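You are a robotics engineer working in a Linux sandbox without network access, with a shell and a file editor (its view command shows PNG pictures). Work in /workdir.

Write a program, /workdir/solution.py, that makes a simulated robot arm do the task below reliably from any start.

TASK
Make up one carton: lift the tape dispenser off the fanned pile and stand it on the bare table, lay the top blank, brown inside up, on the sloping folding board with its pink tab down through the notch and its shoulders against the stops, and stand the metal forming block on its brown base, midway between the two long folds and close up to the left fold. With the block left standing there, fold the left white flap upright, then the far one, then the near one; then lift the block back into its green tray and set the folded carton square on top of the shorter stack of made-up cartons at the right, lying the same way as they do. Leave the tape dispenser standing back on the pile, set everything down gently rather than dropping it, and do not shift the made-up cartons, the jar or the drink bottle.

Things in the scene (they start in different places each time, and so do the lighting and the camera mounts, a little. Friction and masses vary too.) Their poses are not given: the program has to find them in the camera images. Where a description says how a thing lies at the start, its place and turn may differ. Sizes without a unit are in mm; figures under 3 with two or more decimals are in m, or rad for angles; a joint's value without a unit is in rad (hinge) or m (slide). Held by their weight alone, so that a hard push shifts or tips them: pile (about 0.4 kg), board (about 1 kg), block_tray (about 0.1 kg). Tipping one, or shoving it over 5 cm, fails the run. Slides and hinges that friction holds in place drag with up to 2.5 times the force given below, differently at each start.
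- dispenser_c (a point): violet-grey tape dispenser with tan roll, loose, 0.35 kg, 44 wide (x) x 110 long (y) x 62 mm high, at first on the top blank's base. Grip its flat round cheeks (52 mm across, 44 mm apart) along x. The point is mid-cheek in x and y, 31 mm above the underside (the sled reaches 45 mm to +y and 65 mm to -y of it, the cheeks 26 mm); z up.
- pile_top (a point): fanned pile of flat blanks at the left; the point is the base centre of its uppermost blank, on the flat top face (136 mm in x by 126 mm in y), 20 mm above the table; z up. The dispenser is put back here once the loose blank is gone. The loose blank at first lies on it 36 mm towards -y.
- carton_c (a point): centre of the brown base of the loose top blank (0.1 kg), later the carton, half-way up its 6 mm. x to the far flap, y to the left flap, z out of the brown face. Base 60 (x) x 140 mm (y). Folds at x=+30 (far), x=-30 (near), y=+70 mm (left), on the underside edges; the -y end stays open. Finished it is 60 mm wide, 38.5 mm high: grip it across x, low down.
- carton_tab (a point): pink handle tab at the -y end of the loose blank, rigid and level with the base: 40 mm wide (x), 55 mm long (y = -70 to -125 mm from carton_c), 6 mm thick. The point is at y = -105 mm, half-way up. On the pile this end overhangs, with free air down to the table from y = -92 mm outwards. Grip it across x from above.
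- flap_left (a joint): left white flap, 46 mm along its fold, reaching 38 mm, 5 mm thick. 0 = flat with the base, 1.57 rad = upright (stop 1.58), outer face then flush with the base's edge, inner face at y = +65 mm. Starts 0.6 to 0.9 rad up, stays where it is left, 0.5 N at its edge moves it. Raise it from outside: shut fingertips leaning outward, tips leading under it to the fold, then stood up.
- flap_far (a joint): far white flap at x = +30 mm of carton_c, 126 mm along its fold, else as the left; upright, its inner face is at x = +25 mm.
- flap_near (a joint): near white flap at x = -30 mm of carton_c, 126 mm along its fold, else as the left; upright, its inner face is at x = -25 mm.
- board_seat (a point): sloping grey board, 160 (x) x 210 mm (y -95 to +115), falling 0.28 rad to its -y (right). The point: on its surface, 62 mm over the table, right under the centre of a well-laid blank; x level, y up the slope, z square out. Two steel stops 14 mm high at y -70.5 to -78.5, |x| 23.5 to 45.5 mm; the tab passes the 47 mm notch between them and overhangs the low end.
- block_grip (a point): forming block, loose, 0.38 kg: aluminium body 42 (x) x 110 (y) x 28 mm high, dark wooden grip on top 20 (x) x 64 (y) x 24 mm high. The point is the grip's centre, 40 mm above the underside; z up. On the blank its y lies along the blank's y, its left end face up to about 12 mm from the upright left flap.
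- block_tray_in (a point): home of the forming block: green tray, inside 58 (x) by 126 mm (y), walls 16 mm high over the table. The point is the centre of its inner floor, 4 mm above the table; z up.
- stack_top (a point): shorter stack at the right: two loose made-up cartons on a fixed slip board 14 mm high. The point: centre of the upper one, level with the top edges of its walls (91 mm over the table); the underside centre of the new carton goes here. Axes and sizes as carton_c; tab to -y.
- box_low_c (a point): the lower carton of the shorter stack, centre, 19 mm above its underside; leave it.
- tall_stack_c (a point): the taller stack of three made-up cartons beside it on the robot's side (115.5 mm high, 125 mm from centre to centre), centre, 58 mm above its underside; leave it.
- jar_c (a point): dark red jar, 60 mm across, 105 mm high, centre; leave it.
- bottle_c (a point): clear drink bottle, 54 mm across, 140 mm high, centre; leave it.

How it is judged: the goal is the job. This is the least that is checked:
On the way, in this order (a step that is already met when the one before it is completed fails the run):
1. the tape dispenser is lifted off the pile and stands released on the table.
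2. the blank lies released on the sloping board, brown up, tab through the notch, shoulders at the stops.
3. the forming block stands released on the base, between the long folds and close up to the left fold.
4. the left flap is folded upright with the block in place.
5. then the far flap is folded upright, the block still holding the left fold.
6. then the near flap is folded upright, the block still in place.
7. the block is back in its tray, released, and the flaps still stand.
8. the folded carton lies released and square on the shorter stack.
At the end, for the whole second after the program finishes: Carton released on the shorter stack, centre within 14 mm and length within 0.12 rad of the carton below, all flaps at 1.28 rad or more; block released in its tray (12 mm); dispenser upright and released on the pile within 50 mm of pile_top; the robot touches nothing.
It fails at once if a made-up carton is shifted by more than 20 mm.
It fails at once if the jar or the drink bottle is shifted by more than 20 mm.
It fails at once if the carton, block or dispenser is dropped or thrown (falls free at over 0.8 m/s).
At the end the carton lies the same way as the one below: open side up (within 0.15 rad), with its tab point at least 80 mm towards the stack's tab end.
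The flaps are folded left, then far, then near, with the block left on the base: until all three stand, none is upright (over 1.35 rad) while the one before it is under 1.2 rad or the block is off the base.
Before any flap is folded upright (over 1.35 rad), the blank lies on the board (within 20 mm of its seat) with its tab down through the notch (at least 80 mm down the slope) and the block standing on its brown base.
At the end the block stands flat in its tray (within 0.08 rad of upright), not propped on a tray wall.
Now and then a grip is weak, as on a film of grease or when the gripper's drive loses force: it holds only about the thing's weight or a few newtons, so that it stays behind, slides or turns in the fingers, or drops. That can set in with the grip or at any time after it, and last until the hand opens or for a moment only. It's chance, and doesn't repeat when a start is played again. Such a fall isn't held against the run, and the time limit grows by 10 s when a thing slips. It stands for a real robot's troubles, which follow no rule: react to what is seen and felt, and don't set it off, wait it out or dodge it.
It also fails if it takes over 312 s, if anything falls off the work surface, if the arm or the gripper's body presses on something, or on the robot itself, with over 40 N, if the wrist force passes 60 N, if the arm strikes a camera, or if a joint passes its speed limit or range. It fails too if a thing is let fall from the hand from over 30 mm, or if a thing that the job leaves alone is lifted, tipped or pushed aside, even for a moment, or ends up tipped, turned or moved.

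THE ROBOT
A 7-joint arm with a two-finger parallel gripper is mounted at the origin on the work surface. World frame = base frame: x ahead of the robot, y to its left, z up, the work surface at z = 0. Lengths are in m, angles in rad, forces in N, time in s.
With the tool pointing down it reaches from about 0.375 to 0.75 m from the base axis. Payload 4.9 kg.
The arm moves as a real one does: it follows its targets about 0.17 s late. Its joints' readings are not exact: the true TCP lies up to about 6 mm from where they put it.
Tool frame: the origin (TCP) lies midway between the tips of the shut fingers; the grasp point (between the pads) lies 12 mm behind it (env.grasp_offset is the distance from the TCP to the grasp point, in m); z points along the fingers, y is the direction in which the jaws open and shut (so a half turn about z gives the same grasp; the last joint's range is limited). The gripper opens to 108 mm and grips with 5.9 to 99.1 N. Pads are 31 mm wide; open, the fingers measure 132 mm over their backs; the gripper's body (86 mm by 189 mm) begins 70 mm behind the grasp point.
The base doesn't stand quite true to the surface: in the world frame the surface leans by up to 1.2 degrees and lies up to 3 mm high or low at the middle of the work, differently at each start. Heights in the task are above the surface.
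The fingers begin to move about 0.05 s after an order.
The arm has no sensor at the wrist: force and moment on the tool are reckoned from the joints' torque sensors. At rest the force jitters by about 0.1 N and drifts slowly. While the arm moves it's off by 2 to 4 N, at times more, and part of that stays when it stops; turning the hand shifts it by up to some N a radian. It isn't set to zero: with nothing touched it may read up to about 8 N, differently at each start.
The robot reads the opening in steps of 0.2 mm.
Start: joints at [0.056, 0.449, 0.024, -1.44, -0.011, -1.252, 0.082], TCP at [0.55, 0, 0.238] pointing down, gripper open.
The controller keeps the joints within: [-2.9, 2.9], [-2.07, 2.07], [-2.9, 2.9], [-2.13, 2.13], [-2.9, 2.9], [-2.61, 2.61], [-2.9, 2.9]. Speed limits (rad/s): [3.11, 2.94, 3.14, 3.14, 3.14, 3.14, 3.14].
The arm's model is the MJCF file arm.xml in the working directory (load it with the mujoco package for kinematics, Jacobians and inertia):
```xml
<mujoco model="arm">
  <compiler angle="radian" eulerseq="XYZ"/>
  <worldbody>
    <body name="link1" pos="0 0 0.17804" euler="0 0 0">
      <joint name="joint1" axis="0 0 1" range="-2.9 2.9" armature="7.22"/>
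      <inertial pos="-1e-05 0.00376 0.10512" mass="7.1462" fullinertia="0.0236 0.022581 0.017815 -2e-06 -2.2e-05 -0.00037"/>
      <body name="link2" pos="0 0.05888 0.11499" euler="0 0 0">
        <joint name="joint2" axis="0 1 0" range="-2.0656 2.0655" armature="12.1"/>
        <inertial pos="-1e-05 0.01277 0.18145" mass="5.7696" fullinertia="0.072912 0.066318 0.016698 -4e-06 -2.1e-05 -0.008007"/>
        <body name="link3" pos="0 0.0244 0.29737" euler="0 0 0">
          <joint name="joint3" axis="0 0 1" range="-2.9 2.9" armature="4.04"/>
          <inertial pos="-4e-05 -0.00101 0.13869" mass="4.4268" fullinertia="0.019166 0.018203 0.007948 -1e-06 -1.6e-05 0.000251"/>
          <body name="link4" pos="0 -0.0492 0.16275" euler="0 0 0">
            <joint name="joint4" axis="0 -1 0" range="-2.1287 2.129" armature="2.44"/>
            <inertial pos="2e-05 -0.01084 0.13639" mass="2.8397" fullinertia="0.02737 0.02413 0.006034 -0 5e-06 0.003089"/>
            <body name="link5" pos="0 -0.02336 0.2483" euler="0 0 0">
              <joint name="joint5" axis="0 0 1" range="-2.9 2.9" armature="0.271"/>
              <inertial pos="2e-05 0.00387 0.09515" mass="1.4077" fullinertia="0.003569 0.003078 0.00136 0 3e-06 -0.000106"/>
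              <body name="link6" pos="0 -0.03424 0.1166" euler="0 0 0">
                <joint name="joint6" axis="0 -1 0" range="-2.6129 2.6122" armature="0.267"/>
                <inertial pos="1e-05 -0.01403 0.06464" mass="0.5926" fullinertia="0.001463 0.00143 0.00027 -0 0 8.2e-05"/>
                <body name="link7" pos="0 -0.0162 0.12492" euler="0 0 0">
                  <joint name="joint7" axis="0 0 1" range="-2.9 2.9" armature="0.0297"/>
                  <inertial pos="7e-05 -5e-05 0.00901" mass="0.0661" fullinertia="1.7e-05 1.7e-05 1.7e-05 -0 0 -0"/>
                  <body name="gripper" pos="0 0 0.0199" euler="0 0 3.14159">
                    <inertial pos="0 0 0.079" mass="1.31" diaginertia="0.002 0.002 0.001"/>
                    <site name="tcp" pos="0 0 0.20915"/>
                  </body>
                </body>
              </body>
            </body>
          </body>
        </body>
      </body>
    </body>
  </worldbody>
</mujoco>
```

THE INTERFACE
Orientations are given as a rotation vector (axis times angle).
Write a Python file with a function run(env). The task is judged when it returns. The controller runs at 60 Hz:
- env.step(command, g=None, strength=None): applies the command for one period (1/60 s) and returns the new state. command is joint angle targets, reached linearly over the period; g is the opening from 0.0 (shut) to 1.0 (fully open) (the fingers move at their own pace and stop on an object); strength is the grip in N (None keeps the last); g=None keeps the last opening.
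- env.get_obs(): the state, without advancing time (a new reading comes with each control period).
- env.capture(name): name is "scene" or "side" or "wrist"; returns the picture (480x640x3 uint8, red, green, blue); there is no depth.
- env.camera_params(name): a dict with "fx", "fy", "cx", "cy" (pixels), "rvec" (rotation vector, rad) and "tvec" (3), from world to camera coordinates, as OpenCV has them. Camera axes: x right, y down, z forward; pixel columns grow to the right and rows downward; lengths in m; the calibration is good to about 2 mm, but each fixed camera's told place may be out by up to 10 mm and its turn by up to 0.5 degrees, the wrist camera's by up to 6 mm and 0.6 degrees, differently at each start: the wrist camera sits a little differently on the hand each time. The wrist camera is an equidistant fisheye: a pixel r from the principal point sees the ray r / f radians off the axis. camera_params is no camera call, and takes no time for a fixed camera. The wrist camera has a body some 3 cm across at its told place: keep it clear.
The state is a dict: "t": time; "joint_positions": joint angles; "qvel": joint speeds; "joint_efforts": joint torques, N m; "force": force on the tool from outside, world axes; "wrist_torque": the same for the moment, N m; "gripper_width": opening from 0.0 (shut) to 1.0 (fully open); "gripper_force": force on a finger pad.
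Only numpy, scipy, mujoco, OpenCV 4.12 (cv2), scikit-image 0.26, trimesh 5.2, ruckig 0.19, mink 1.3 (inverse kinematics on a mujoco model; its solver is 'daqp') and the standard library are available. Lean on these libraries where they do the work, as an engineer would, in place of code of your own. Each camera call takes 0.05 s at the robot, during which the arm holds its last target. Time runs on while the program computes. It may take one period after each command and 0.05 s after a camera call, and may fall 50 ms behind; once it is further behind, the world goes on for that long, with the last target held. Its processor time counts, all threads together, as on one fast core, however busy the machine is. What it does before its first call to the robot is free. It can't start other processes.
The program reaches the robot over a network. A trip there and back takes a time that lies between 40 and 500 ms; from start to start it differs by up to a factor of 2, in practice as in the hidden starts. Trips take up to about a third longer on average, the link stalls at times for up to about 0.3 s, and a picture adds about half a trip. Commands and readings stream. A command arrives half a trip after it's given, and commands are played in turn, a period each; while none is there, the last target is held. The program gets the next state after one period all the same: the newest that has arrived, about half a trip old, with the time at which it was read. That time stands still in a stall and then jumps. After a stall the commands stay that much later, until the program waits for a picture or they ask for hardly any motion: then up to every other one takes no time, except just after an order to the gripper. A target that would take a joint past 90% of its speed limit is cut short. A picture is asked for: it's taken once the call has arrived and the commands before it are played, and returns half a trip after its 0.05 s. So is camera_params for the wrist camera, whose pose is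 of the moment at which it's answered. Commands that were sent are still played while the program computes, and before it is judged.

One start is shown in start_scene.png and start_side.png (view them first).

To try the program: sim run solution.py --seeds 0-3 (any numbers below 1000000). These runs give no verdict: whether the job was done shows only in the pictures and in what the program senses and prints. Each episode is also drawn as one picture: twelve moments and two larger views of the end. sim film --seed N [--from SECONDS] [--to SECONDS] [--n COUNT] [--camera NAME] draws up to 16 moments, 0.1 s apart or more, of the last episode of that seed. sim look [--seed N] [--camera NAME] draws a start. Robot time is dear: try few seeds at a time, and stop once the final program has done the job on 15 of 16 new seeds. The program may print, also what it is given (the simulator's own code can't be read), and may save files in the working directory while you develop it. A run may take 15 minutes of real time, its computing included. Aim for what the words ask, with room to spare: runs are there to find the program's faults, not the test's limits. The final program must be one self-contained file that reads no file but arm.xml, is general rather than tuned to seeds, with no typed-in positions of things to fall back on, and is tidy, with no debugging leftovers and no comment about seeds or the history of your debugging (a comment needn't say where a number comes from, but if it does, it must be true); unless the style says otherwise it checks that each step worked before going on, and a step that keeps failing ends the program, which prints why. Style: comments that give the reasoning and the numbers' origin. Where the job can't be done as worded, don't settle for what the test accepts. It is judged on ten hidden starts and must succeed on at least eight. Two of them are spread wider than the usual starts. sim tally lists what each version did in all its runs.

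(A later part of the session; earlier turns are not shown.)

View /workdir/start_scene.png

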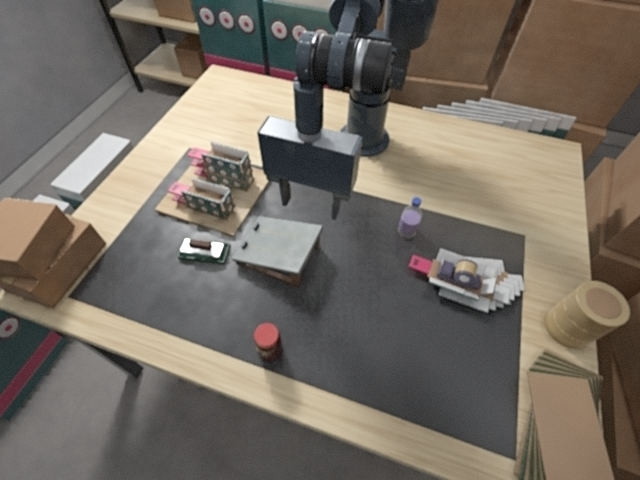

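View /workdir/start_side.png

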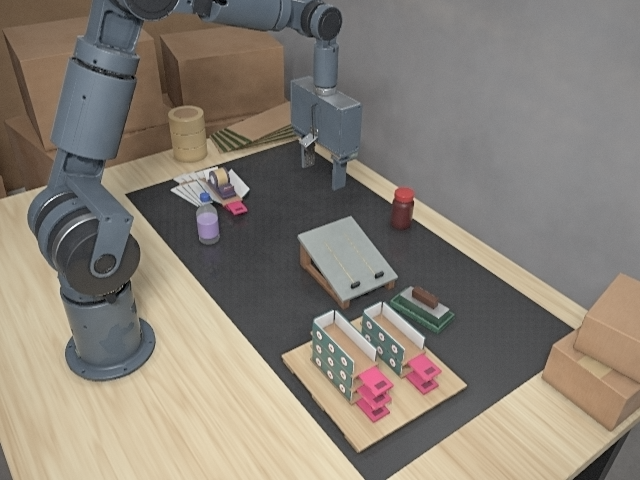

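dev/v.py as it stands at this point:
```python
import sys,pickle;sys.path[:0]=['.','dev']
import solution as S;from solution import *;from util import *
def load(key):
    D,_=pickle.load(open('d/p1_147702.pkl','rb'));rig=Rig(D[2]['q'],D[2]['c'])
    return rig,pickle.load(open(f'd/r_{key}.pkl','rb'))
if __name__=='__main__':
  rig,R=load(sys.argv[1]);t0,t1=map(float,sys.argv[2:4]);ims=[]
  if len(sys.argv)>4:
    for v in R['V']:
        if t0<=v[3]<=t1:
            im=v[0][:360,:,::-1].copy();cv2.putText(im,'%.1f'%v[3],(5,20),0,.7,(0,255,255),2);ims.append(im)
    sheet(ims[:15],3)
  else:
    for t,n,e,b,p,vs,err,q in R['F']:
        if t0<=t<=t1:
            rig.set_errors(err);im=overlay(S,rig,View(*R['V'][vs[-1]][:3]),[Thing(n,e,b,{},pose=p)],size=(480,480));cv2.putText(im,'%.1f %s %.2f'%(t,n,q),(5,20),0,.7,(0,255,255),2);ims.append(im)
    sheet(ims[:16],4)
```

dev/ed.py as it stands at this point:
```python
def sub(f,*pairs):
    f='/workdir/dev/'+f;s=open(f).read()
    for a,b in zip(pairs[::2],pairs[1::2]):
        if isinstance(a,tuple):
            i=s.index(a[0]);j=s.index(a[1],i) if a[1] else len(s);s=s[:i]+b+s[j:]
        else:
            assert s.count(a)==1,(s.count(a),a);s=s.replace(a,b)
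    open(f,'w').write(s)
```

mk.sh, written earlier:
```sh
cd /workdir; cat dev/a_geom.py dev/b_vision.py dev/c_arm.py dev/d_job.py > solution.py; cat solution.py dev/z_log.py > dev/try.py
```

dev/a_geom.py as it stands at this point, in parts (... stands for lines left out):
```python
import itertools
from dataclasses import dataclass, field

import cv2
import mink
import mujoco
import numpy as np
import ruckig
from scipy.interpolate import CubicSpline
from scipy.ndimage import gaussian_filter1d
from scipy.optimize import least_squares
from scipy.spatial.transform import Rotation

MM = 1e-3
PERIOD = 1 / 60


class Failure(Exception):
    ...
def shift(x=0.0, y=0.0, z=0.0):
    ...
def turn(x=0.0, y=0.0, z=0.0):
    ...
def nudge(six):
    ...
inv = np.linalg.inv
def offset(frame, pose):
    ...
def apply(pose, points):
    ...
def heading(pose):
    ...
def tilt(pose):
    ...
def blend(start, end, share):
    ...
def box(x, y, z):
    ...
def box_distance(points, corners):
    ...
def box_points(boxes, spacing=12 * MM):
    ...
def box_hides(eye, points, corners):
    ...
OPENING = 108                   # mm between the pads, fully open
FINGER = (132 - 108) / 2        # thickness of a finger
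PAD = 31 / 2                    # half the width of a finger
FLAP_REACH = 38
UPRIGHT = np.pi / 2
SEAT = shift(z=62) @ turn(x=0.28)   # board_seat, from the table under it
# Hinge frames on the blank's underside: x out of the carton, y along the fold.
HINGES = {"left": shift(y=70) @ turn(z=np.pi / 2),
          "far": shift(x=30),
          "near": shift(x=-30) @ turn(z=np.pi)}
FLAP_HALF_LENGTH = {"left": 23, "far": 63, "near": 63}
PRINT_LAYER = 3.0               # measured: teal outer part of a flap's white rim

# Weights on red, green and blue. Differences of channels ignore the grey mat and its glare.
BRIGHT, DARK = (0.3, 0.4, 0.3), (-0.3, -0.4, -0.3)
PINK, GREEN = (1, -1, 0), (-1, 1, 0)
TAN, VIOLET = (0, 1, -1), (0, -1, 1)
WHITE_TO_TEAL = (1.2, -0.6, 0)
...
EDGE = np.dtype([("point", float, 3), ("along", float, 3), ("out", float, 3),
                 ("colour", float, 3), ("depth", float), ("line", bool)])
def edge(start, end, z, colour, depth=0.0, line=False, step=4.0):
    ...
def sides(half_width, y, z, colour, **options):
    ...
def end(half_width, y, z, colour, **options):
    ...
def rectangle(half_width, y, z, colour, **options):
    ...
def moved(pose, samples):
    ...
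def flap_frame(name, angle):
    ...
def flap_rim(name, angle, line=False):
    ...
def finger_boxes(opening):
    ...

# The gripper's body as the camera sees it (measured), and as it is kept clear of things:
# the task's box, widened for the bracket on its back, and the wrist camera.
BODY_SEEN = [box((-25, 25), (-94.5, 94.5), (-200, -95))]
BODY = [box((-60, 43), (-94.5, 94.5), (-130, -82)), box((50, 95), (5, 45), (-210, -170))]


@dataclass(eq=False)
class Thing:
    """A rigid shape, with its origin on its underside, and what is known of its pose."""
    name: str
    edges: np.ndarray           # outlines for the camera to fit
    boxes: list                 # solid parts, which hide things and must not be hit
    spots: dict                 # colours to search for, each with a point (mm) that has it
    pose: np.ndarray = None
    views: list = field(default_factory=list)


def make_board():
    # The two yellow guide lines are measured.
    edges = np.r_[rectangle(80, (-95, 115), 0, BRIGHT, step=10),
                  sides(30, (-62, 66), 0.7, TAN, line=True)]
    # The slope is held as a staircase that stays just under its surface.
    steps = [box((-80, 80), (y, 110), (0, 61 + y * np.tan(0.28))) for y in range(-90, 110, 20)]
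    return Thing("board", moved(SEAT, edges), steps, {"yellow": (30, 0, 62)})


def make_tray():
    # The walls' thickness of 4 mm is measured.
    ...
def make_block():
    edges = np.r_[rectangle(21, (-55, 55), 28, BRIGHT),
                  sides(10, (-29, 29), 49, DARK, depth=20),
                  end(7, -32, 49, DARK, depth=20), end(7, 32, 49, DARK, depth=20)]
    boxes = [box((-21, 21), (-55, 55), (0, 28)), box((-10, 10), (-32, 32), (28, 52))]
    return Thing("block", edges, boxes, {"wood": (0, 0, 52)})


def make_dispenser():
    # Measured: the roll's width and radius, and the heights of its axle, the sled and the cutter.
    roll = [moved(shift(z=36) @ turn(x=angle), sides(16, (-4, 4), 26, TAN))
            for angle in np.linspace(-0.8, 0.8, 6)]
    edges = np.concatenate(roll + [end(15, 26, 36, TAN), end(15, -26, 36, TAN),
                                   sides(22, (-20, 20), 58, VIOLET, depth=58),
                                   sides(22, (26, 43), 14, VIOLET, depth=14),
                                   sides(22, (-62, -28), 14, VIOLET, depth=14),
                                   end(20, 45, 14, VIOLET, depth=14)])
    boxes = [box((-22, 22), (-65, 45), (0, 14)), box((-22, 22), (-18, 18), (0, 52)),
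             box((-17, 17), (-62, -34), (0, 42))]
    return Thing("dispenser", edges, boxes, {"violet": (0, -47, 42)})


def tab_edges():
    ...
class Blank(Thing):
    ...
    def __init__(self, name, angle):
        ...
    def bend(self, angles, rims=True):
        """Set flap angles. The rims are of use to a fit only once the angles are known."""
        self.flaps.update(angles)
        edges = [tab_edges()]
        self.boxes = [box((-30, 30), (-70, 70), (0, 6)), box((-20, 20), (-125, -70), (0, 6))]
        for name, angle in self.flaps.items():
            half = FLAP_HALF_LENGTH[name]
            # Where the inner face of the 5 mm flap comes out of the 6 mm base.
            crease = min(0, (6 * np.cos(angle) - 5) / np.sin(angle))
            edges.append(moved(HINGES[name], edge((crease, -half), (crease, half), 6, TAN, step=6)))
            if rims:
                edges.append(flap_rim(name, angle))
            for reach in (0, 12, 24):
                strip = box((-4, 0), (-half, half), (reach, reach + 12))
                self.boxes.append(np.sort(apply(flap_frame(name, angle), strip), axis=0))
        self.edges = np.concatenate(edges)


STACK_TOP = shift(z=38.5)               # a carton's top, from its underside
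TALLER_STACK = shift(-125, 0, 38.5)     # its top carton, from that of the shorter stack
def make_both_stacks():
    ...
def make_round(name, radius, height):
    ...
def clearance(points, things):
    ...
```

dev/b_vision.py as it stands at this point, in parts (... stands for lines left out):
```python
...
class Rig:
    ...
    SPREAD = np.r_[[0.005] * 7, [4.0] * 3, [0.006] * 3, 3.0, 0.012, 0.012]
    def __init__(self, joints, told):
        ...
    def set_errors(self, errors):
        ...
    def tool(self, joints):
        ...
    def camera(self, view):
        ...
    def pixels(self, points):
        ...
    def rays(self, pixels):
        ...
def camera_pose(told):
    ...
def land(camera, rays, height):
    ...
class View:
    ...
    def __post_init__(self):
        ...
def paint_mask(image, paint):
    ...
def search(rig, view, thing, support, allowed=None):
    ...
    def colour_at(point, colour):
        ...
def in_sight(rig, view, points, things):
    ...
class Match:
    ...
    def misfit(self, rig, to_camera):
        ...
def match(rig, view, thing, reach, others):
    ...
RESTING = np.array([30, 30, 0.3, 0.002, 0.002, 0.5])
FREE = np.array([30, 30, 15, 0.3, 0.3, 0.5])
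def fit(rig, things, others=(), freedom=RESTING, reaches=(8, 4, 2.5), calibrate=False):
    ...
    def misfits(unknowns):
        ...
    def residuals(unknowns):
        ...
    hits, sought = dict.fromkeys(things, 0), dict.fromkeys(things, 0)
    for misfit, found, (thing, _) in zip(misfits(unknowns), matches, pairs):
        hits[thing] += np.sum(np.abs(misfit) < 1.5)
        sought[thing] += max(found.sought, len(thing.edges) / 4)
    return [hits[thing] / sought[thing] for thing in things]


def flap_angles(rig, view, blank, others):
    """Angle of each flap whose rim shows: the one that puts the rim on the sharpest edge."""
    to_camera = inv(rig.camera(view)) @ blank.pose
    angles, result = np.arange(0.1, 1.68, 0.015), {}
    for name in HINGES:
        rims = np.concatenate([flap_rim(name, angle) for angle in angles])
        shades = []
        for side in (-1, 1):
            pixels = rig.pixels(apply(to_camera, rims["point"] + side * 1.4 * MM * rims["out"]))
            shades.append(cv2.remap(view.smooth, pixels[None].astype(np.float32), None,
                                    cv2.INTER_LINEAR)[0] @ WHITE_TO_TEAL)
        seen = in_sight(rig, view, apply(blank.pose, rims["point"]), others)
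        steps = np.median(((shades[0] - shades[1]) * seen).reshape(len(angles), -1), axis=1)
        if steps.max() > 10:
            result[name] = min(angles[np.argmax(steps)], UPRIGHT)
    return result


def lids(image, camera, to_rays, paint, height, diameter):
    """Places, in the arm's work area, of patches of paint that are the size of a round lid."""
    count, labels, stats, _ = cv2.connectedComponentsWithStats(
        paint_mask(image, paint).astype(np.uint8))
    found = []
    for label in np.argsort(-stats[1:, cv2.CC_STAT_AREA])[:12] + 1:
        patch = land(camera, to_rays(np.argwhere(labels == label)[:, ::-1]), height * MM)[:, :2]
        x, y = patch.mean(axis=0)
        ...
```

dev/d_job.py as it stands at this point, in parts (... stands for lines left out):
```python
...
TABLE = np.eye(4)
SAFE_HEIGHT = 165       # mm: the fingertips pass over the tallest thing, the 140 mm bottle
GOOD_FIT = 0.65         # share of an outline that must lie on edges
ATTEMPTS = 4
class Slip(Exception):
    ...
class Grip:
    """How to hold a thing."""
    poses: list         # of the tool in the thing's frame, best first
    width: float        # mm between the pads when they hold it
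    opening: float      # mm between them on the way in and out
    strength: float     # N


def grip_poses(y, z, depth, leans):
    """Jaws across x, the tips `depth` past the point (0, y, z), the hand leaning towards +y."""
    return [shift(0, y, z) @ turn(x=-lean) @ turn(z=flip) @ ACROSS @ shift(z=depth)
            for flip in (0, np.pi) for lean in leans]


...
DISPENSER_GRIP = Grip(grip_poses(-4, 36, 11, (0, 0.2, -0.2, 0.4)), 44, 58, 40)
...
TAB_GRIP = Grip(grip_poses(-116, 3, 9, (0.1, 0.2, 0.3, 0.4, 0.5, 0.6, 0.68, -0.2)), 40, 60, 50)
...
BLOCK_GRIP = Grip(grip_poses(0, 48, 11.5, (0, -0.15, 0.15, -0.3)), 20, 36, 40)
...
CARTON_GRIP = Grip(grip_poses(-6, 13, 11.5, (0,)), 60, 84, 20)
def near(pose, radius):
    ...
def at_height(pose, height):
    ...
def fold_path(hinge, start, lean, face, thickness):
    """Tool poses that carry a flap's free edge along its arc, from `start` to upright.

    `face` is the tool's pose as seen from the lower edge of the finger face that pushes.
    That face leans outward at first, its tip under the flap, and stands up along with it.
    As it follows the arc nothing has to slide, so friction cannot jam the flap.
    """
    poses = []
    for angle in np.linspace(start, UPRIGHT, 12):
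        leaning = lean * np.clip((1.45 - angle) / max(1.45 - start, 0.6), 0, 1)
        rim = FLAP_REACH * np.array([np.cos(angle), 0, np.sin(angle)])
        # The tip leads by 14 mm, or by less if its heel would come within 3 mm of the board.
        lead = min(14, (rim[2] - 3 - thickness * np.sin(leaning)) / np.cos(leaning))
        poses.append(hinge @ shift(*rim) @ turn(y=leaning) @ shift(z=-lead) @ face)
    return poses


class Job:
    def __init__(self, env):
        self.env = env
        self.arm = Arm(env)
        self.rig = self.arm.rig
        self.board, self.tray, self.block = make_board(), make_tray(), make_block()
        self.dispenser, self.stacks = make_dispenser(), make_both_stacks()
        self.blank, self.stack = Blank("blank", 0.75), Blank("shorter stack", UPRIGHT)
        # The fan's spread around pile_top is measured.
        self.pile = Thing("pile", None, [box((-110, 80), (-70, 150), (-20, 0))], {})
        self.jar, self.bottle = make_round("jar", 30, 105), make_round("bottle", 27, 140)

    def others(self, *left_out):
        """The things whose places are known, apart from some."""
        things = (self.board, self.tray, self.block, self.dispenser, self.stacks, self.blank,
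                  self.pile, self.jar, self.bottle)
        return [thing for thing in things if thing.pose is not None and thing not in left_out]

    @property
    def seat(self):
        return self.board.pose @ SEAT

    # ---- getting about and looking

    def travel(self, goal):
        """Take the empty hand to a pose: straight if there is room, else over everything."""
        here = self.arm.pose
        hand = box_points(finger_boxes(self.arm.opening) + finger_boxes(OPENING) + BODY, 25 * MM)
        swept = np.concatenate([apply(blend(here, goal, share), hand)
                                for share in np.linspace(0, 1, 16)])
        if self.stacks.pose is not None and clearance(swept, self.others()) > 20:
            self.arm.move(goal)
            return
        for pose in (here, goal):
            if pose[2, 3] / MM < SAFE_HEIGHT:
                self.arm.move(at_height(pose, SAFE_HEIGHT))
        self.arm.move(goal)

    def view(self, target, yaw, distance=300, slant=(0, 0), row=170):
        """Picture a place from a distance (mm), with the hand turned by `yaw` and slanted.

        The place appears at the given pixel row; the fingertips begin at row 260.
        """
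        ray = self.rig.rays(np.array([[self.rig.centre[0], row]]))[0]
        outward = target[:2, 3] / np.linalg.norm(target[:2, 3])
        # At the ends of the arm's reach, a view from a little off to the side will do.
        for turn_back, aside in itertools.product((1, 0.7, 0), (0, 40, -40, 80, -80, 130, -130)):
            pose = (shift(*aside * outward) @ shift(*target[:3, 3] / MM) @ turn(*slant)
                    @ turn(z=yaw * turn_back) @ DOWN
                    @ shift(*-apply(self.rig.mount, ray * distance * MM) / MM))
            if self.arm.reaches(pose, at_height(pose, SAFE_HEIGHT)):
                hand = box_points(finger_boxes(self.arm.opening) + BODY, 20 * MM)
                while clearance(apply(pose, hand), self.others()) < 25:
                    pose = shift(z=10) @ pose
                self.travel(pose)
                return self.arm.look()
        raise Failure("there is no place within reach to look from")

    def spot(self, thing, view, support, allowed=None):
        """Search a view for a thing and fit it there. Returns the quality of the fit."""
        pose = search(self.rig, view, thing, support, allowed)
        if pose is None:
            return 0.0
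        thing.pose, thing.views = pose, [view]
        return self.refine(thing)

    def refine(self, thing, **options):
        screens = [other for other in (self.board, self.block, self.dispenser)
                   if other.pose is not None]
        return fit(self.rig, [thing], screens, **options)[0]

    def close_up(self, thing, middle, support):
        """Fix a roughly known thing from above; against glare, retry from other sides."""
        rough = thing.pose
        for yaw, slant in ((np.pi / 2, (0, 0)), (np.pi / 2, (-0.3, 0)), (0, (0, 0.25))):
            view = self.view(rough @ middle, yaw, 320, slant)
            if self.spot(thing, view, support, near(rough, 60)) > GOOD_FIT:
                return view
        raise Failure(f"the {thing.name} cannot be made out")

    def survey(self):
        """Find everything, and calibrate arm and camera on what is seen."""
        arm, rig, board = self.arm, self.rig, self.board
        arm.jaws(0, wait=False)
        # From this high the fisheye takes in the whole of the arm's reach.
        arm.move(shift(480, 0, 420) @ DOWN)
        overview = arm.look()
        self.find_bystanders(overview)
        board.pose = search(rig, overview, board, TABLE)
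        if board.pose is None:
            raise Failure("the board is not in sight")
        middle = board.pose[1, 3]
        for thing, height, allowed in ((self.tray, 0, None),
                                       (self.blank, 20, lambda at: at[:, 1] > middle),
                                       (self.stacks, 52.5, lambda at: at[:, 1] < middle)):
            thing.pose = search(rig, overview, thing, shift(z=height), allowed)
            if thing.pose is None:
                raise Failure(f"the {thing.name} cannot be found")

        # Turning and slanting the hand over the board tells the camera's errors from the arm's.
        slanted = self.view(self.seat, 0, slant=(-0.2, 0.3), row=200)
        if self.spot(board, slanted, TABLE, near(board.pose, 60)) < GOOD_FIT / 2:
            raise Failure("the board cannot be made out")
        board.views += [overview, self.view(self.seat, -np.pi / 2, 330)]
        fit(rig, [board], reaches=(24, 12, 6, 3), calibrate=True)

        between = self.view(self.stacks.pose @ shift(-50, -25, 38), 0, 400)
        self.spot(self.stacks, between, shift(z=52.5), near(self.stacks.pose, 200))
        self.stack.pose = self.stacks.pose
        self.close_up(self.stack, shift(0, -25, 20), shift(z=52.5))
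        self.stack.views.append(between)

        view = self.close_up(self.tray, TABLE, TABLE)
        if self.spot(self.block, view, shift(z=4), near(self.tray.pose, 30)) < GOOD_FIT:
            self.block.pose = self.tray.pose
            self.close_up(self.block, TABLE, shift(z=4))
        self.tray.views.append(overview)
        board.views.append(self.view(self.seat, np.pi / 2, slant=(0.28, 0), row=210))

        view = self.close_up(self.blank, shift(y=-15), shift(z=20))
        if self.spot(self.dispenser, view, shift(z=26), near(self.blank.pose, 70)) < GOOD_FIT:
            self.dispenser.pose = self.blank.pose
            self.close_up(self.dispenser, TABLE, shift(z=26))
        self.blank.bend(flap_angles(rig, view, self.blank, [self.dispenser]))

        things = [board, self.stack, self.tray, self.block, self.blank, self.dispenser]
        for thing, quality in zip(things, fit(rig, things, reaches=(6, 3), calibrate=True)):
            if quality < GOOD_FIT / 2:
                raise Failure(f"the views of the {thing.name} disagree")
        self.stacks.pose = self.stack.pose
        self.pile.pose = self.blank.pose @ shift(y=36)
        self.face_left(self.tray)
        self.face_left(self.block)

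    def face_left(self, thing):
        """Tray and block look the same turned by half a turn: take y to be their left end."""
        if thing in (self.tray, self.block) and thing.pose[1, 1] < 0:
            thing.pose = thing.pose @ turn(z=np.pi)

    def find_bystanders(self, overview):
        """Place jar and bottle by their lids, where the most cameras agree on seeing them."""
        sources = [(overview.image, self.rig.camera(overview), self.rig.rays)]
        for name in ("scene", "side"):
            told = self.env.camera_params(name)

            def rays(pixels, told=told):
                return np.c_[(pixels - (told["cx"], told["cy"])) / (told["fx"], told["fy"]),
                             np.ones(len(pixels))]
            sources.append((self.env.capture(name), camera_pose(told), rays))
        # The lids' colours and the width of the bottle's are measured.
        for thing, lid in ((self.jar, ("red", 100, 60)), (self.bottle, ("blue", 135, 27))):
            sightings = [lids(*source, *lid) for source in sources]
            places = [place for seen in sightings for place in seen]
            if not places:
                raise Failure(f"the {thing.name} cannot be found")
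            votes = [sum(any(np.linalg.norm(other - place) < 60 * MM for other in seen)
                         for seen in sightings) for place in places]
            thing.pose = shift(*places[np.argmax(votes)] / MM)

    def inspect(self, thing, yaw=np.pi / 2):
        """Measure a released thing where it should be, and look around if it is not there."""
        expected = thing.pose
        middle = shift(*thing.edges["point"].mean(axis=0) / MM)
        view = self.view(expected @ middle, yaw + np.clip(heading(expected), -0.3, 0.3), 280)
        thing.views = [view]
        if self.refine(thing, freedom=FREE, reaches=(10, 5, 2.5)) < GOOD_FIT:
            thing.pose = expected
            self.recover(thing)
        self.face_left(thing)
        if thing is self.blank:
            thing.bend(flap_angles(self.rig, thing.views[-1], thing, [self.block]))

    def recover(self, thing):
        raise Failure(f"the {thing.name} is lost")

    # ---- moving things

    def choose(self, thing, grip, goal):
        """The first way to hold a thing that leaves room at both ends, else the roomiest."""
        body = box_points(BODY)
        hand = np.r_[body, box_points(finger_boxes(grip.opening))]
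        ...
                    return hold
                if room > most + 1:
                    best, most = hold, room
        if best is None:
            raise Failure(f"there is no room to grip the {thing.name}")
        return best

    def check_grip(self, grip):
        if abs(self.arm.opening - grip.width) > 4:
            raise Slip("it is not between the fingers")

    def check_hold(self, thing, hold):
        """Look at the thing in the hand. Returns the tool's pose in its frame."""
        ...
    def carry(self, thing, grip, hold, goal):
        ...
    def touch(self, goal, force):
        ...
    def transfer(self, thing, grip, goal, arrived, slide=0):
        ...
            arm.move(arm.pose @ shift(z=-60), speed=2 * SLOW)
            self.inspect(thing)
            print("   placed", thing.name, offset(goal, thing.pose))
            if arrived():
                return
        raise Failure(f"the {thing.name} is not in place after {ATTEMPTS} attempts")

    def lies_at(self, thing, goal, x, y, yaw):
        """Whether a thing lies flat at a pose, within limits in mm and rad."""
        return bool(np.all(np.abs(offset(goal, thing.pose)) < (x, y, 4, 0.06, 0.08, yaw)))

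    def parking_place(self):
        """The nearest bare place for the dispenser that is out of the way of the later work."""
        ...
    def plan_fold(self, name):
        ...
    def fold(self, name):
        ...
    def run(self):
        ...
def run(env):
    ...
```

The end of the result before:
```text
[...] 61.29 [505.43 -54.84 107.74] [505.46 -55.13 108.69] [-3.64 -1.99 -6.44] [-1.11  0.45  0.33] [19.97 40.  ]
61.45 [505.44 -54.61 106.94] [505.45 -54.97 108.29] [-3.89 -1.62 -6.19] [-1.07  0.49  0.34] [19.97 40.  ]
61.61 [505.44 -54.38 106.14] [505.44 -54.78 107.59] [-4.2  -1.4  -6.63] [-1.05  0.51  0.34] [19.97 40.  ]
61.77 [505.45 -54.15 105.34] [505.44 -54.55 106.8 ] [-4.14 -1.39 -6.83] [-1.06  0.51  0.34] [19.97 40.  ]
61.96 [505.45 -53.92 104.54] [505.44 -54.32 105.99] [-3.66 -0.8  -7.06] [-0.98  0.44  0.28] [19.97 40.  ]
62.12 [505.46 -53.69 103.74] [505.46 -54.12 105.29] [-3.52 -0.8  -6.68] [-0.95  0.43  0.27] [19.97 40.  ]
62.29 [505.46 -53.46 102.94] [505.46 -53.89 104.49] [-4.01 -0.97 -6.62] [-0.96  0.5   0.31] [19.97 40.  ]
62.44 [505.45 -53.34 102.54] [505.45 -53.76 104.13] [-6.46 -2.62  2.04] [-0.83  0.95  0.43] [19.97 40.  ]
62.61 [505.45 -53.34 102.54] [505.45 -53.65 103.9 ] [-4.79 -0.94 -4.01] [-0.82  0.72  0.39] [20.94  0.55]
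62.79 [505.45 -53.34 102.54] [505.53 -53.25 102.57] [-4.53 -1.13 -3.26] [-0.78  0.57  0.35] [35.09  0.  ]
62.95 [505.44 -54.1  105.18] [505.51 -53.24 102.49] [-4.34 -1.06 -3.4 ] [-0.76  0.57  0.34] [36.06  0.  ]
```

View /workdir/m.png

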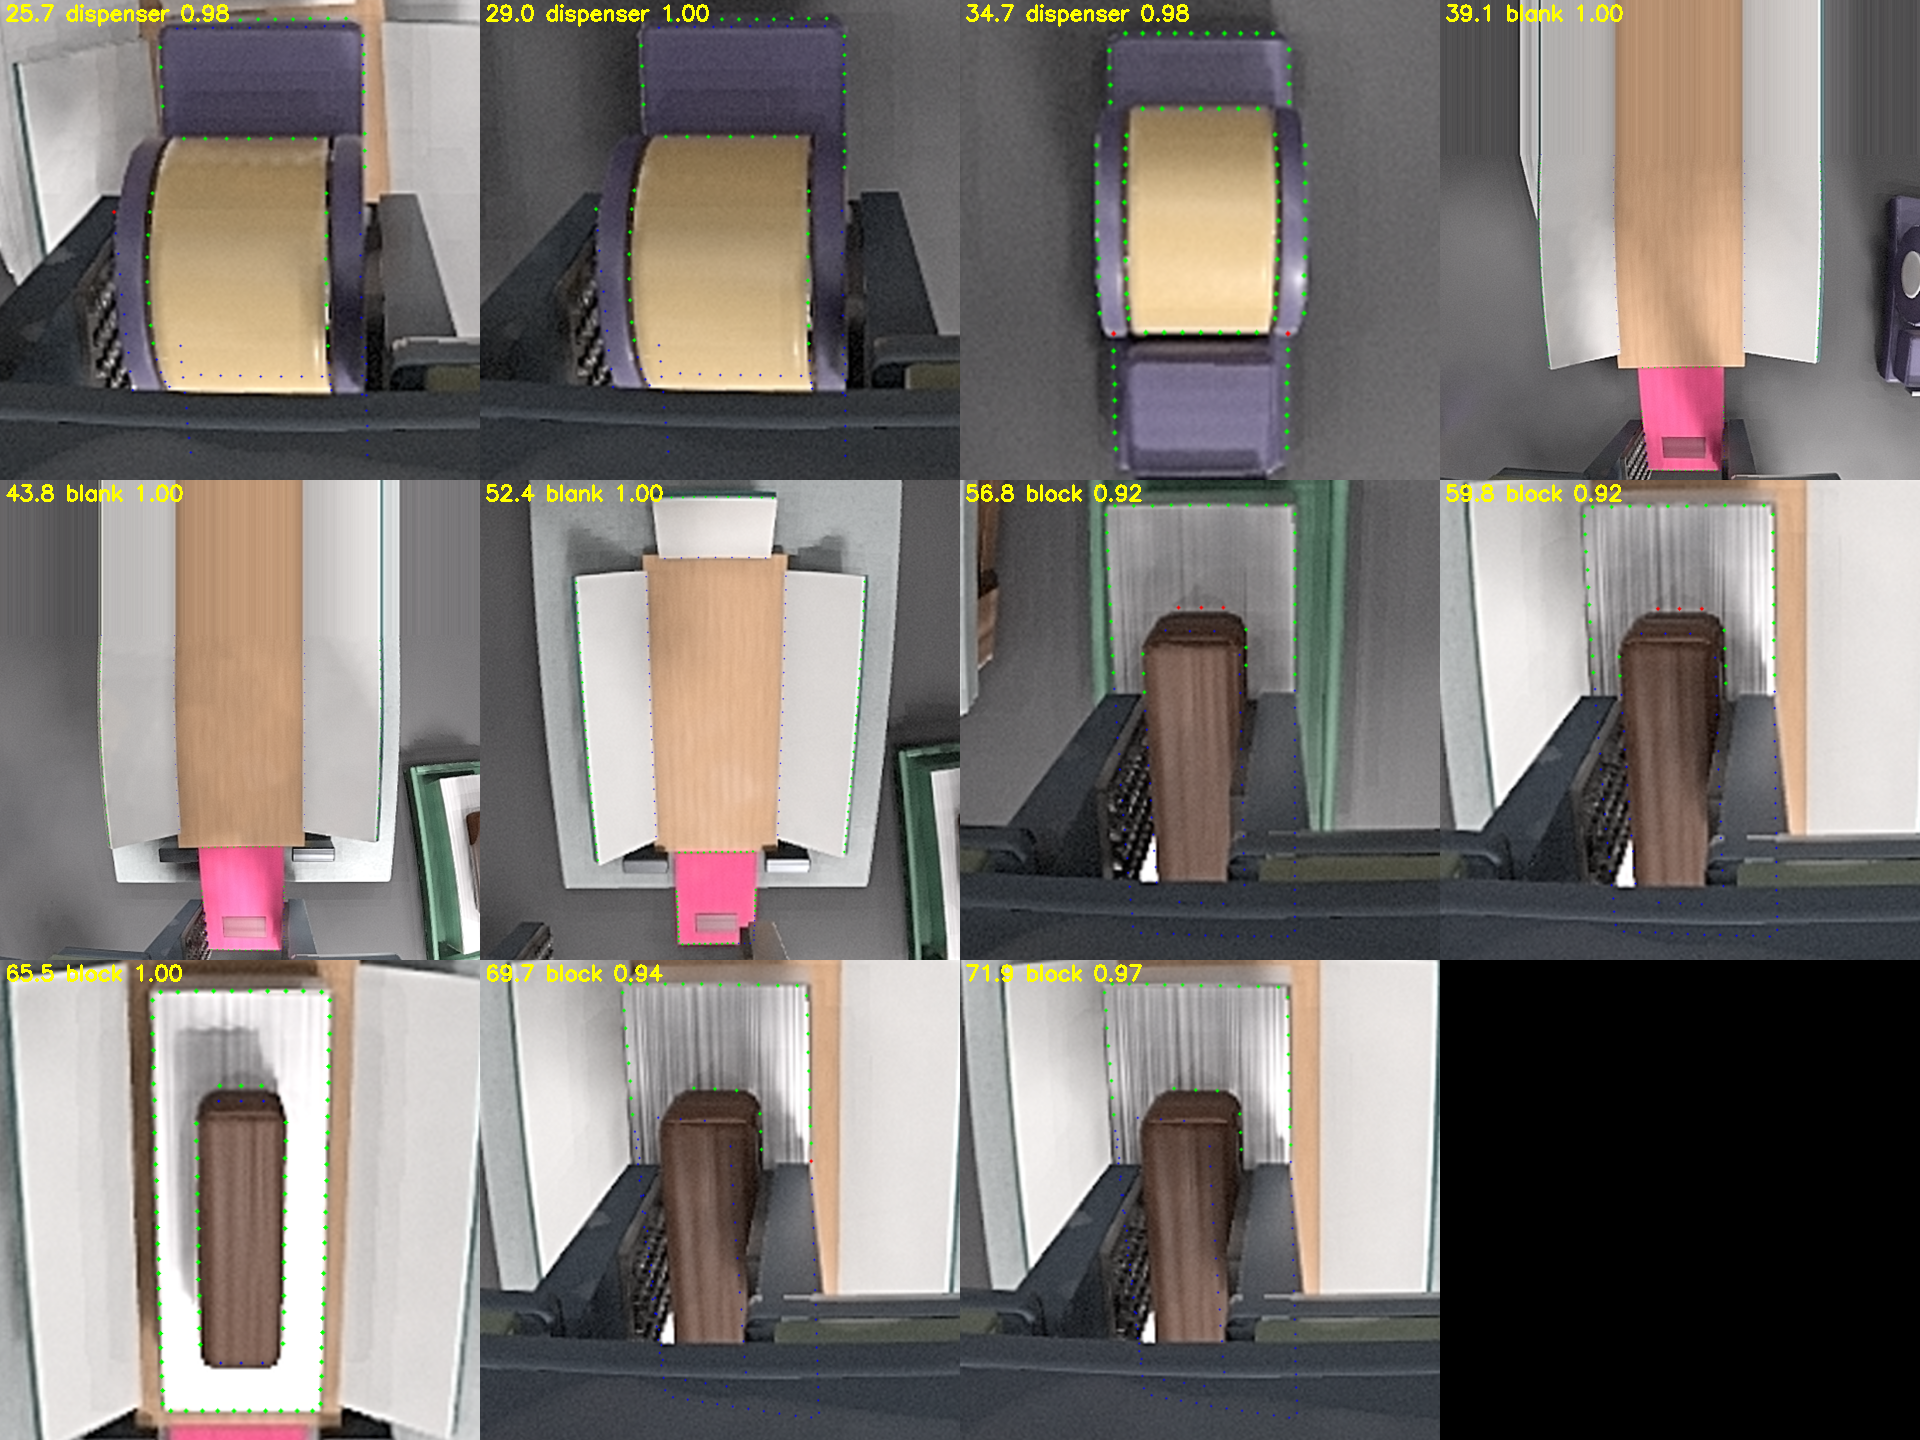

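```bash
cd /workdir; cat > dev/t5.py <<'E'
import sys;sys.path[:0]=['.','dev']
from v import *
import glob,collections
A=collections.defaultdict(list)
for f in sorted(glob.glob('d/p2_*')):
    rig,_=load(176361)
    F,V,P=pickle.load(open(f,'rb'));V=[View(*v) for v in V]
    T=b,tr,bk,bl,di,st=[make_board(),make_tray(),make_block(),Blank('blank',.75),make_dispenser(),Blank('st',UPRIGHT)]
    e,P=pickle.load(open(f.replace('p2_','fit2_'),'rb'));rig.set_errors(e)
    for t,p,vs in zip(T,P,[(0,1,2,3,8),(0,7,6),(7,6),(9,10),(9,10),(4,5)]):t.pose=p;t.views=[V[i] for i in vs]
    if '191175' in f: T=T[:-1]
    fit(rig,T,reaches=(4,3),calibrate=True)
    print([{k:round(float(a),2) for k,a in flap_angles(rig,V[i],t,[di]).items()} for t in (bl,st) for i in map(V.index,t.views)])
    for t in T[1:]:
        E=t.edges
        keys=[(t.name,tuple(e['colour']),'x' if abs(e['out'][0])>.7 else 'y',round(abs(e['point'][0 if abs(e['out'][0])>.7 else 1])*1e3,1),round(e['depth']*1e3)) for e in E]
        for k in set(keys):
            t.edges=E[[x==k for x in keys]]
            for v in t.views:
                m=match(rig,v,t,3,T);tc=inv(rig.camera(v))@t.pose
                A[k]+=list(-m.misfit(rig,tc)*np.linalg.norm(apply(tc,m.points),axis=1)/380e-3)
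        t.edges=E
for k in sorted(A):print(k[0],np.array(k[1]),*k[2:],len(A[k]),np.percentile(A[k],[20,50,80]).round(2) if A[k] else '')
E
cd dev; python - <<'E'
from ed import sub
sub('a_geom.py','for reach in (0, 12, 24):','for reach in (12, 24):')
E
cd ..; sh dev/mk.sh; python dev/t5.py
```

```text
[{'far': 0.89, 'near': 0.85}, {'left': 0.55, 'far': 0.89, 'near': 0.85}, {'far': 1.57, 'near': 1.57}, {'near': 1.57}]
[{'left': 0.64, 'far': 0.74, 'near': 0.73}, {'left': 0.65, 'far': 0.74, 'near': 0.73}, {'left': 1.57, 'far': 1.57, 'near': 1.57}, {'left': 0.91, 'near': 1.57}]
[{'left': 0.68, 'far': 0.76, 'near': 0.8}, {'left': 0.67, 'far': 0.76, 'near': 0.8}, {'left': 1.44, 'far': 1.39, 'near': 1.55}, {'left': 0.79, 'far': 1.41, 'near': 1.55}]
[{'left': 0.58, 'far': 0.76, 'near': 0.73}, {'left': 0.58, 'far': 0.76, 'near': 0.71}, {'left': 1.57, 'far': 1.57, 'near': 1.57}, {'near': 0.97}]
[{'far': 0.86, 'near': 0.86}, {'left': 0.59, 'far': 0.86, 'near': 0.86}, {'left': 1.57, 'far': 1.57, 'near': 1.57}, {'left': 1.57, 'far': 1.57, 'near': 1.57}]
blank [ 0.  1. -1.] x 29.1 0 343 [-0.94 -0.42 -0.01]
blank [ 0.  1. -1.] y 69.1 0 42 [0.21 0.55 0.69]
blank [ 0.  1. -1.] y 70.0 0 130 [-0.2  -0.06  0.12]
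blank [ 1. -1.  0.] x 20.0 6 214 [0.2  0.36 0.5 ]
blank [ 1. -1.  0.] y 125.0 6 104 [0.12 0.21 0.35]
block [-0.3 -0.4 -0.3] x 10.0 20 277 [-0.15 -0.02  0.1 ]
block [-0.3 -0.4 -0.3] y 32.0 20 60 [-0.38 -0.17  0.01]
block [0.3 0.4 0.3] x 21.0 0 540 [-0.45 -0.19 -0.02]
block [0.3 0.4 0.3] y 55.0 0 200 [-0.09  0.03  0.18]
dispenser [ 0. -1.  1.] x 22.0 14 231 [-0.27 -0.11  0.11]
dispenser [ 0. -1.  1.] x 22.0 58 199 [-0.42 -0.06  0.12]
dispenser [ 0. -1.  1.] y 45.0 14 100 [-0.52 -0.37 -0.22]
dispenser [ 0.  1. -1.] x 16.0 0 240 [-0.2  -0.07  0.02]
dispenser [ 0.  1. -1.] y 26.0 0 140 [-0.14  0.07  0.35]
st [ 0.  1. -1.] x 25.0 0 143 [-0.87  0.11  0.63]
st [ 0.  1. -1.] y 65.0 0 29 [-0.14 -0.05  0.06]
st [ 0.  1. -1.] y 70.0 0 71 [-0.06 -0.02  0.04]
st [ 1. -1.  0.] x 20.0 6 143 [-1.35 -0.62 -0.06]
st [ 1. -1.  0.] y 125.0 6 75 [-0.07  0.01  0.06]
st [ 1.2 -0.6  0. ] x 27.0 0 357 [-0.27 -0.14  0.06]
st [ 1.2 -0.6  0. ] y 67.0 0 50 [-0.04  0.02  0.11]
tray [-1.  1.  0.] x 33.0 16 990 [0.09 0.2  0.42]
tray [-1.  1.  0.] y 67.0 16 475 [-0.22  0.01  0.28]
```

```bash
cd /workdir/dev; python - <<'E'
from ed import sub
sub('a_geom.py','''    edges = np.r_[rectangle(21, (-55, 55)''','''    # Rounded edges make the bright top and the grip look a little smaller (measured).
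    edges = np.r_[rectangle(20.8, (-55, 55)''','end(20, 45, 14','end(20, 44.6, 14','PRINT_LAYER = 3.0','PRINT_LAYER = 3.1')
sub('b_vision.py',('def flap_angles','def lids'),'''def flap_angles(rig, view, blank, others):
    """Angle of each flap whose rim shows: the one that puts the rim on a white-to-teal edge."""
    to_camera = inv(rig.camera(view)) @ blank.pose
    angles, result = np.arange(0.05, 1.7, 0.015), {}
    for name in HINGES:
        rims = np.concatenate([flap_rim(name, angle) for angle in angles])
        inside, outside = (
            cv2.remap(view.smooth, pixels[None].astype(np.float32), None, cv2.INTER_LINEAR)[0]
            for side in (-1.4 * MM, 1.4 * MM)
            for pixels in [rig.pixels(apply(to_camera, rims["point"] + side * rims["out"]))])
        seen = in_sight(rig, view, apply(blank.pose, rims["point"]), others)
        steps = np.median(((inside - outside) * seen[:, None]).reshape(len(angles), -1, 3), axis=1)
        sharpness = steps @ WHITE_TO_TEAL * (steps @ PINK > 2)
        peaks = find_peaks(sharpness, height=max(10, 0.6 * sharpness.max()), distance=6)[0]
        # The white dots printed on the outer face make such edges too: the rim is innermost.
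        if len(peaks):
            result[name] = min(angles[peaks[-1]], UPRIGHT)
    return result


''','''FREE = np''','''HELD = np.array([0.5, 30, 15, 0.3, 0.005, 0.01])    # sliding and turning between the pads
FREE = np''')
sub('a_geom.py','from scipy.spatial','from scipy.signal import find_peaks\nfrom scipy.spatial')
sub('c_arm.py','''    def jaws(''','''    def touch(self, goal, force=4.0, speed=5):
        """Creep towards a pose until something pushes back with a force (N); True if it did.

        The arm is about 14 N/mm stiff (measured) and runs on for its lag, hence the low speed.
        """
        self.settle()
        against = self.pose[:3, 3] - goal[:3, 3]
        against /= np.linalg.norm(against)
        rest = self.force()
        felt = self.move(goal, speed=speed,
                         until=lambda: (self.state["force"] - rest) @ against > force)
        if felt:
            # Going back to where the arm was when it felt the touch takes the pressure off.
            self.move(self.rig.tool(self.state["joint_positions"]), speed=SLOW)
        return felt

    def jaws(''')
sub('d_job.py',('    def inspect','    # ---- moving things'),'''    def inspect(self, thing, yaw=np.pi / 2, doubtful=False):
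        """Measure a released thing where it should rest, and look around if it does not."""
        expected = thing.pose
        middle = shift(*thing.edges["point"].mean(axis=0) / MM)
        square_on = np.cross((0, 0, 1), expected[:3, 2])[:2]
        thing.views = [self.view(expected @ middle, yaw + np.clip(heading(expected), -0.3, 0.3),
                                 290, np.clip(square_on, -0.3, 0.3), row=150)]
        if self.refine(thing, reaches=(10, 5, 2.5)) < GOOD_FIT or doubtful:
            thing.pose = expected
            self.recover(thing)
        self.face_left(thing)
        if thing is self.blank:
            thing.bend(flap_angles(self.rig, thing.views[-1], thing, [self.block]))

    def recover(self, thing):
        """Find a thing that has slipped or fallen, on whatever it may have come to rest."""
        last = thing.pose
        supports = [(last, last, 60), (TABLE, last, 300), (self.seat, self.seat, 130),
                    (shift(z=20), self.pile.pose, 150)]
        for distance, slant in ((380, (0, 0)), (480, (-0.3, 0)), (480, (0.3, 0))):
            view = self.view(at_height(last, 40), np.pi / 2, distance, slant, row=150)
            finds = []
            for support, centre, radius in supports:
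                quality = self.spot(thing, view, support, near(centre, radius))
                if quality:
                    resting = thing.pose
                    finds.append((self.refine(thing, freedom=FREE) + quality / 2, resting))
            if not finds:
                continue
            thing.pose = resting = max(finds, key=lambda find: find[0])[1]
            thing.views = [self.view(resting, np.pi / 2, 310, (0, side), row=150)
                           for side in (0.3, -0.1)]
            flat = self.refine(thing, reaches=(12, 6, 3))
            resting = thing.pose
            propped = self.refine(thing, freedom=FREE, reaches=(16, 10, 5, 2.5))
            print("   recover", [round(f[0], 2) for f in finds], flat, propped, offset(resting, thing.pose))
            if flat > propped - 0.1:
                thing.pose = resting
            if max(flat, propped) > GOOD_FIT:
                return
        raise Failure(f"the {thing.name} is lost, or lies so that it cannot be gripped")

''',('    def check_grip','    def lies_at'),'''    def grasp(self, thing, grip, hold):
        arm = self.arm
        pose = thing.pose @ hold
        arm.jaws(grip.opening, grip.strength, wait=False)
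        self.travel(pose @ shift(z=-70))
        arm.jaws(grip.opening)
        arm.move(pose, speed=2 * SLOW)
        arm.settle()
        arm.jaws(0)
        load = Load(thing, grip, planned=hold, hold=hold)
        load.bias = inv(self.see_hold(load, [hold])[1]) @ hold
        return load

    def see_hold(self, load, guesses):
        """Fit the held thing in a new picture. Returns the quality and the hold that is seen."""
        thing, fits = load.thing, []
        thing.views = [self.arm.look()]
        for guess in guesses:
            thing.pose = self.arm.pose @ inv(guess)
            quality = fit(self.rig, [thing], freedom=HELD, reaches=(12, 6, 3))[0]
            fits.append((quality, inv(thing.pose) @ self.arm.pose))
            if quality > 0.85:
                break
        return max(fits, key=lambda found: found[0])

    def holds(self, load):
        return abs(self.arm.opening - load.grip.width) < 4

    def check_grip(self, load):
        if not self.holds(load):
            raise Slip("it is not between the fingers")
        if self.arm.state["gripper_force"] < load.grip.strength / 3:
            raise Slip("the fingers have lost their force")

    def check_hold(self, load):
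        """Make sure by eye that the thing sits in the fingers as it did when they shut."""
        self.check_grip(load)
        if self.update_hold(load):
            raise Slip("it has moved in the fingers")

    def update_hold(self, load):
        """Measure how the thing sits in the fingers; True if that has changed."""
        guesses = [pivoted(load.hold, angle) @ shift(z=-slid)
                   for angle in (0, 0.25, -0.25, 0.55, -0.55, 0.9, -0.9) for slid in (0, 8)]
        quality, seen = self.see_hold(load, guesses)
        change = offset(load.hold, seen @ load.bias)
        print("   hold", load.thing.name, round(quality, 2), change)
        changed = np.linalg.norm(change[:3]) > 4 or abs(change[4]) > 0.06
        if changed and quality > GOOD_FIT:
            load.hold = seen @ load.bias
        return changed or quality < GOOD_FIT

    def carry(self, load, goal, check):
        """Take a held thing to a tool pose, as low as what lies between allows."""
        here = self.arm.pose
        points = np.r_[apply(inv(load.hold), box_points(load.thing.boxes, 20 * MM)),
                       box_points(finger_boxes(load.grip.width) + BODY, 25 * MM)]
        swept = np.concatenate([apply(at_height(blend(here, goal, share), 0), points)
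                                for share in np.linspace(0, 1, 16)])
        height = max(here[2, 3], goal[2, 3]) / MM
        while clearance(swept + (0, 0, height * MM), self.others(load.thing)) < 14:
            height += 8
        for pose in (at_height(here, height), at_height(goal, height), goal):
            self.arm.move(pose, speed=CARRY, until=check)

    def deliver(self, load, goal, slide):
        """Lift a gripped thing, take it to a pose and lower it until it is felt to rest."""
        arm, hold, grasp = self.arm, load.hold, self.arm.pose
        check = functools.partial(self.check_grip, load)
        check()
        arm.move(grasp @ shift(z=-15), speed=SLOW, until=check)
        self.check_hold(load)
        # Back out the way the hand came in, until the thing is clear of flaps and stops.
        arm.move(grasp @ shift(z=-45), speed=CARRY, until=check)
        self.carry(load, goal @ shift(0, slide, 40) @ hold, check)
        arm.move(goal @ shift(0, slide, 18) @ hold, speed=CARRY, until=check)
        self.check_hold(load)
        arm.move(goal @ shift(0, slide, 4) @ hold, speed=SLOW)
        felt = arm.touch(goal @ shift(0, slide, -5) @ hold)
        print("   touch", felt, offset(goal, arm.pose @ inv(hold))[:3])
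        if slide:
            felt = arm.touch(arm.pose @ inv(hold) @ shift(0, -slide - 1.5, 0.5) @ hold)
            print("   slide", felt, offset(goal, arm.pose @ inv(hold))[:3])

    def rescue(self, load, places):
        """Lay a thing that has slipped, but is still held, on the nearest of some places."""
        arm = self.arm
        self.update_hold(load)
        away = [np.linalg.norm(offset(place @ load.planned, arm.pose)[:2]) for place in places]
        place = places[np.argmin(away)]
        # The hand keeps its planned lean, and the thing turns back in the fingers as it lands.
        droop = offset(load.planned, load.hold)[4]
        level = pivoted(load.hold, -droop)
        corners = box_points(load.thing.boxes, 1.0)
        hanging = apply(level @ inv(load.hold), corners)
        foot = corners[np.argmin(hanging[:, 2])]
        path = []
        for angle in np.linspace(droop, 0, 8):
            turned = level @ inv(pivoted(level, angle))
            drift = foot[1] - apply(turned, foot)[1]
            path.append(place @ shift(0, drift / MM, 5 - apply(turned, corners)[:, 2].min() / MM)
                        @ level)
        print("   rescue", away, droop)
        lost = lambda: not self.holds(load)
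        if min(away) > 10:
            self.carry(load, place @ shift(z=35) @ inv(place) @ path[0], lost)
        if lost():
            return
        arm.settle()
        rest = arm.force()
        blocked = lambda: np.linalg.norm(arm.state["force"] - rest) > 10 or lost()
        if not arm.move(path[0], speed=30, until=blocked):
            arm.step(strength=12)
            if not arm.move(*path[1:], speed=30, until=blocked):
                arm.touch(place @ shift(z=-6) @ level)
        arm.move(self.rig.tool(arm.state["joint_positions"]))
        load.hold = level

    def transfer(self, thing, grip, goal, arrived, slide=0):
        """Move a thing to a pose, over again until `arrived()` holds of what is seen.

        With `slide`, it touches down that many mm towards +y and is then drawn into place.
        """
        arm = self.arm
        for _ in range(ATTEMPTS):
            origin, slipped = thing.pose, False
            load = self.grasp(thing, grip, self.choose(thing, grip, goal))
            try:
                self.deliver(load, goal, slide)
                thing.pose = goal
            except Slip as slip:
                print(f"the {thing.name} slipped: {slip}")
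                slipped = True
                lost_at = self.rig.tool(arm.state["joint_positions"])
                if self.holds(load):
                    self.rescue(load, (origin, goal @ shift(y=2 * slide)))
                    lost_at = arm.pose
                thing.pose = lost_at @ inv(load.hold)
            arm.jaws(grip.opening)
            arm.move(arm.pose @ shift(z=-60), speed=2 * SLOW)
            self.inspect(thing, doubtful=slipped)
            print("   placed", thing.name, offset(goal, thing.pose))
            if arrived():
                return
        raise Failure(f"the {thing.name} is not in place after {ATTEMPTS} attempts")

''','''def grip_poses''','''@dataclass
class Load:
    """A thing in the hand. A hold is the tool's pose in the thing's frame."""
    thing: Thing
    grip: Grip
    planned: np.ndarray
    hold: np.ndarray
    bias: np.ndarray = None     # from the hold that the camera reads to the true one


def pivoted(hold, angle):
    """A hold after the thing has turned between the pads, about the grasp point."""
    return hold @ shift(z=-10) @ turn(y=angle) @ shift(z=10)


def grip_poses''')
sub('a_geom.py','import itertools','import functools\nimport itertools')
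E
cd ..; sh dev/mk.sh; time sim run dev/try.py --seeds 0,1,3
```

```text
seed 0: stopped at 0.00 s: the program stopped with an error, or used up its computing time (0.0 s)
  peaks (forces smoothed over 0.04 s; joint_speed as a share of its limit): {'wrist_N': 0.0, 'joint_speed': 0.0}
  printed:
    Traceback (most recent call last):
      File "/workdir/dev/try.py", line 1302, in run
        for n in('survey','transfer','touch','fold','carry'):wrap(n)
                                                             ~~~~^^^
      File "/workdir/dev/try.py", line 1295, in wrap
        m=getattr(Job,n)
    AttributeError: type object 'Job' has no attribute 'touch'
seed 1: stopped at 0.00 s: the program stopped with an error, or used up its computing time (0.0 s)
  peaks (forces smoothed over 0.04 s; joint_speed as a share of its limit): {'wrist_N': 0.0, 'joint_speed': 0.0}
  printed:
    Traceback (most recent call last):
      File "/workdir/dev/try.py", line 1302, in run
        for n in('survey','transfer','touch','fold','carry'):wrap(n)
                                                             ~~~~^^^
      File "/workdir/dev/try.py", line 1295, in wrap
        m=getattr(Job,n)
    AttributeError: type object 'Job' has no attribute 'touch'
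seed 3: stopped at 0.00 s: the program stopped with an error, or used up its computing time (0.0 s)
  peaks (forces smoothed over 0.04 s; joint_speed as a share of its limit): {'wrist_N': 0.0, 'joint_speed': 0.0}
  printed:
    Traceback (most recent call last):
      File "/workdir/dev/try.py", line 1302, in run
        for n in('survey','transfer','touch','fold','carry'):wrap(n)
                                                             ~~~~^^^
      File "/workdir/dev/try.py", line 1295, in wrap
        m=getattr(Job,n)
    AttributeError: type object 'Job' has no attribute 'touch'
3 run

real	0m3.261s
user	0m0.046s
sys	0m0.016s
```

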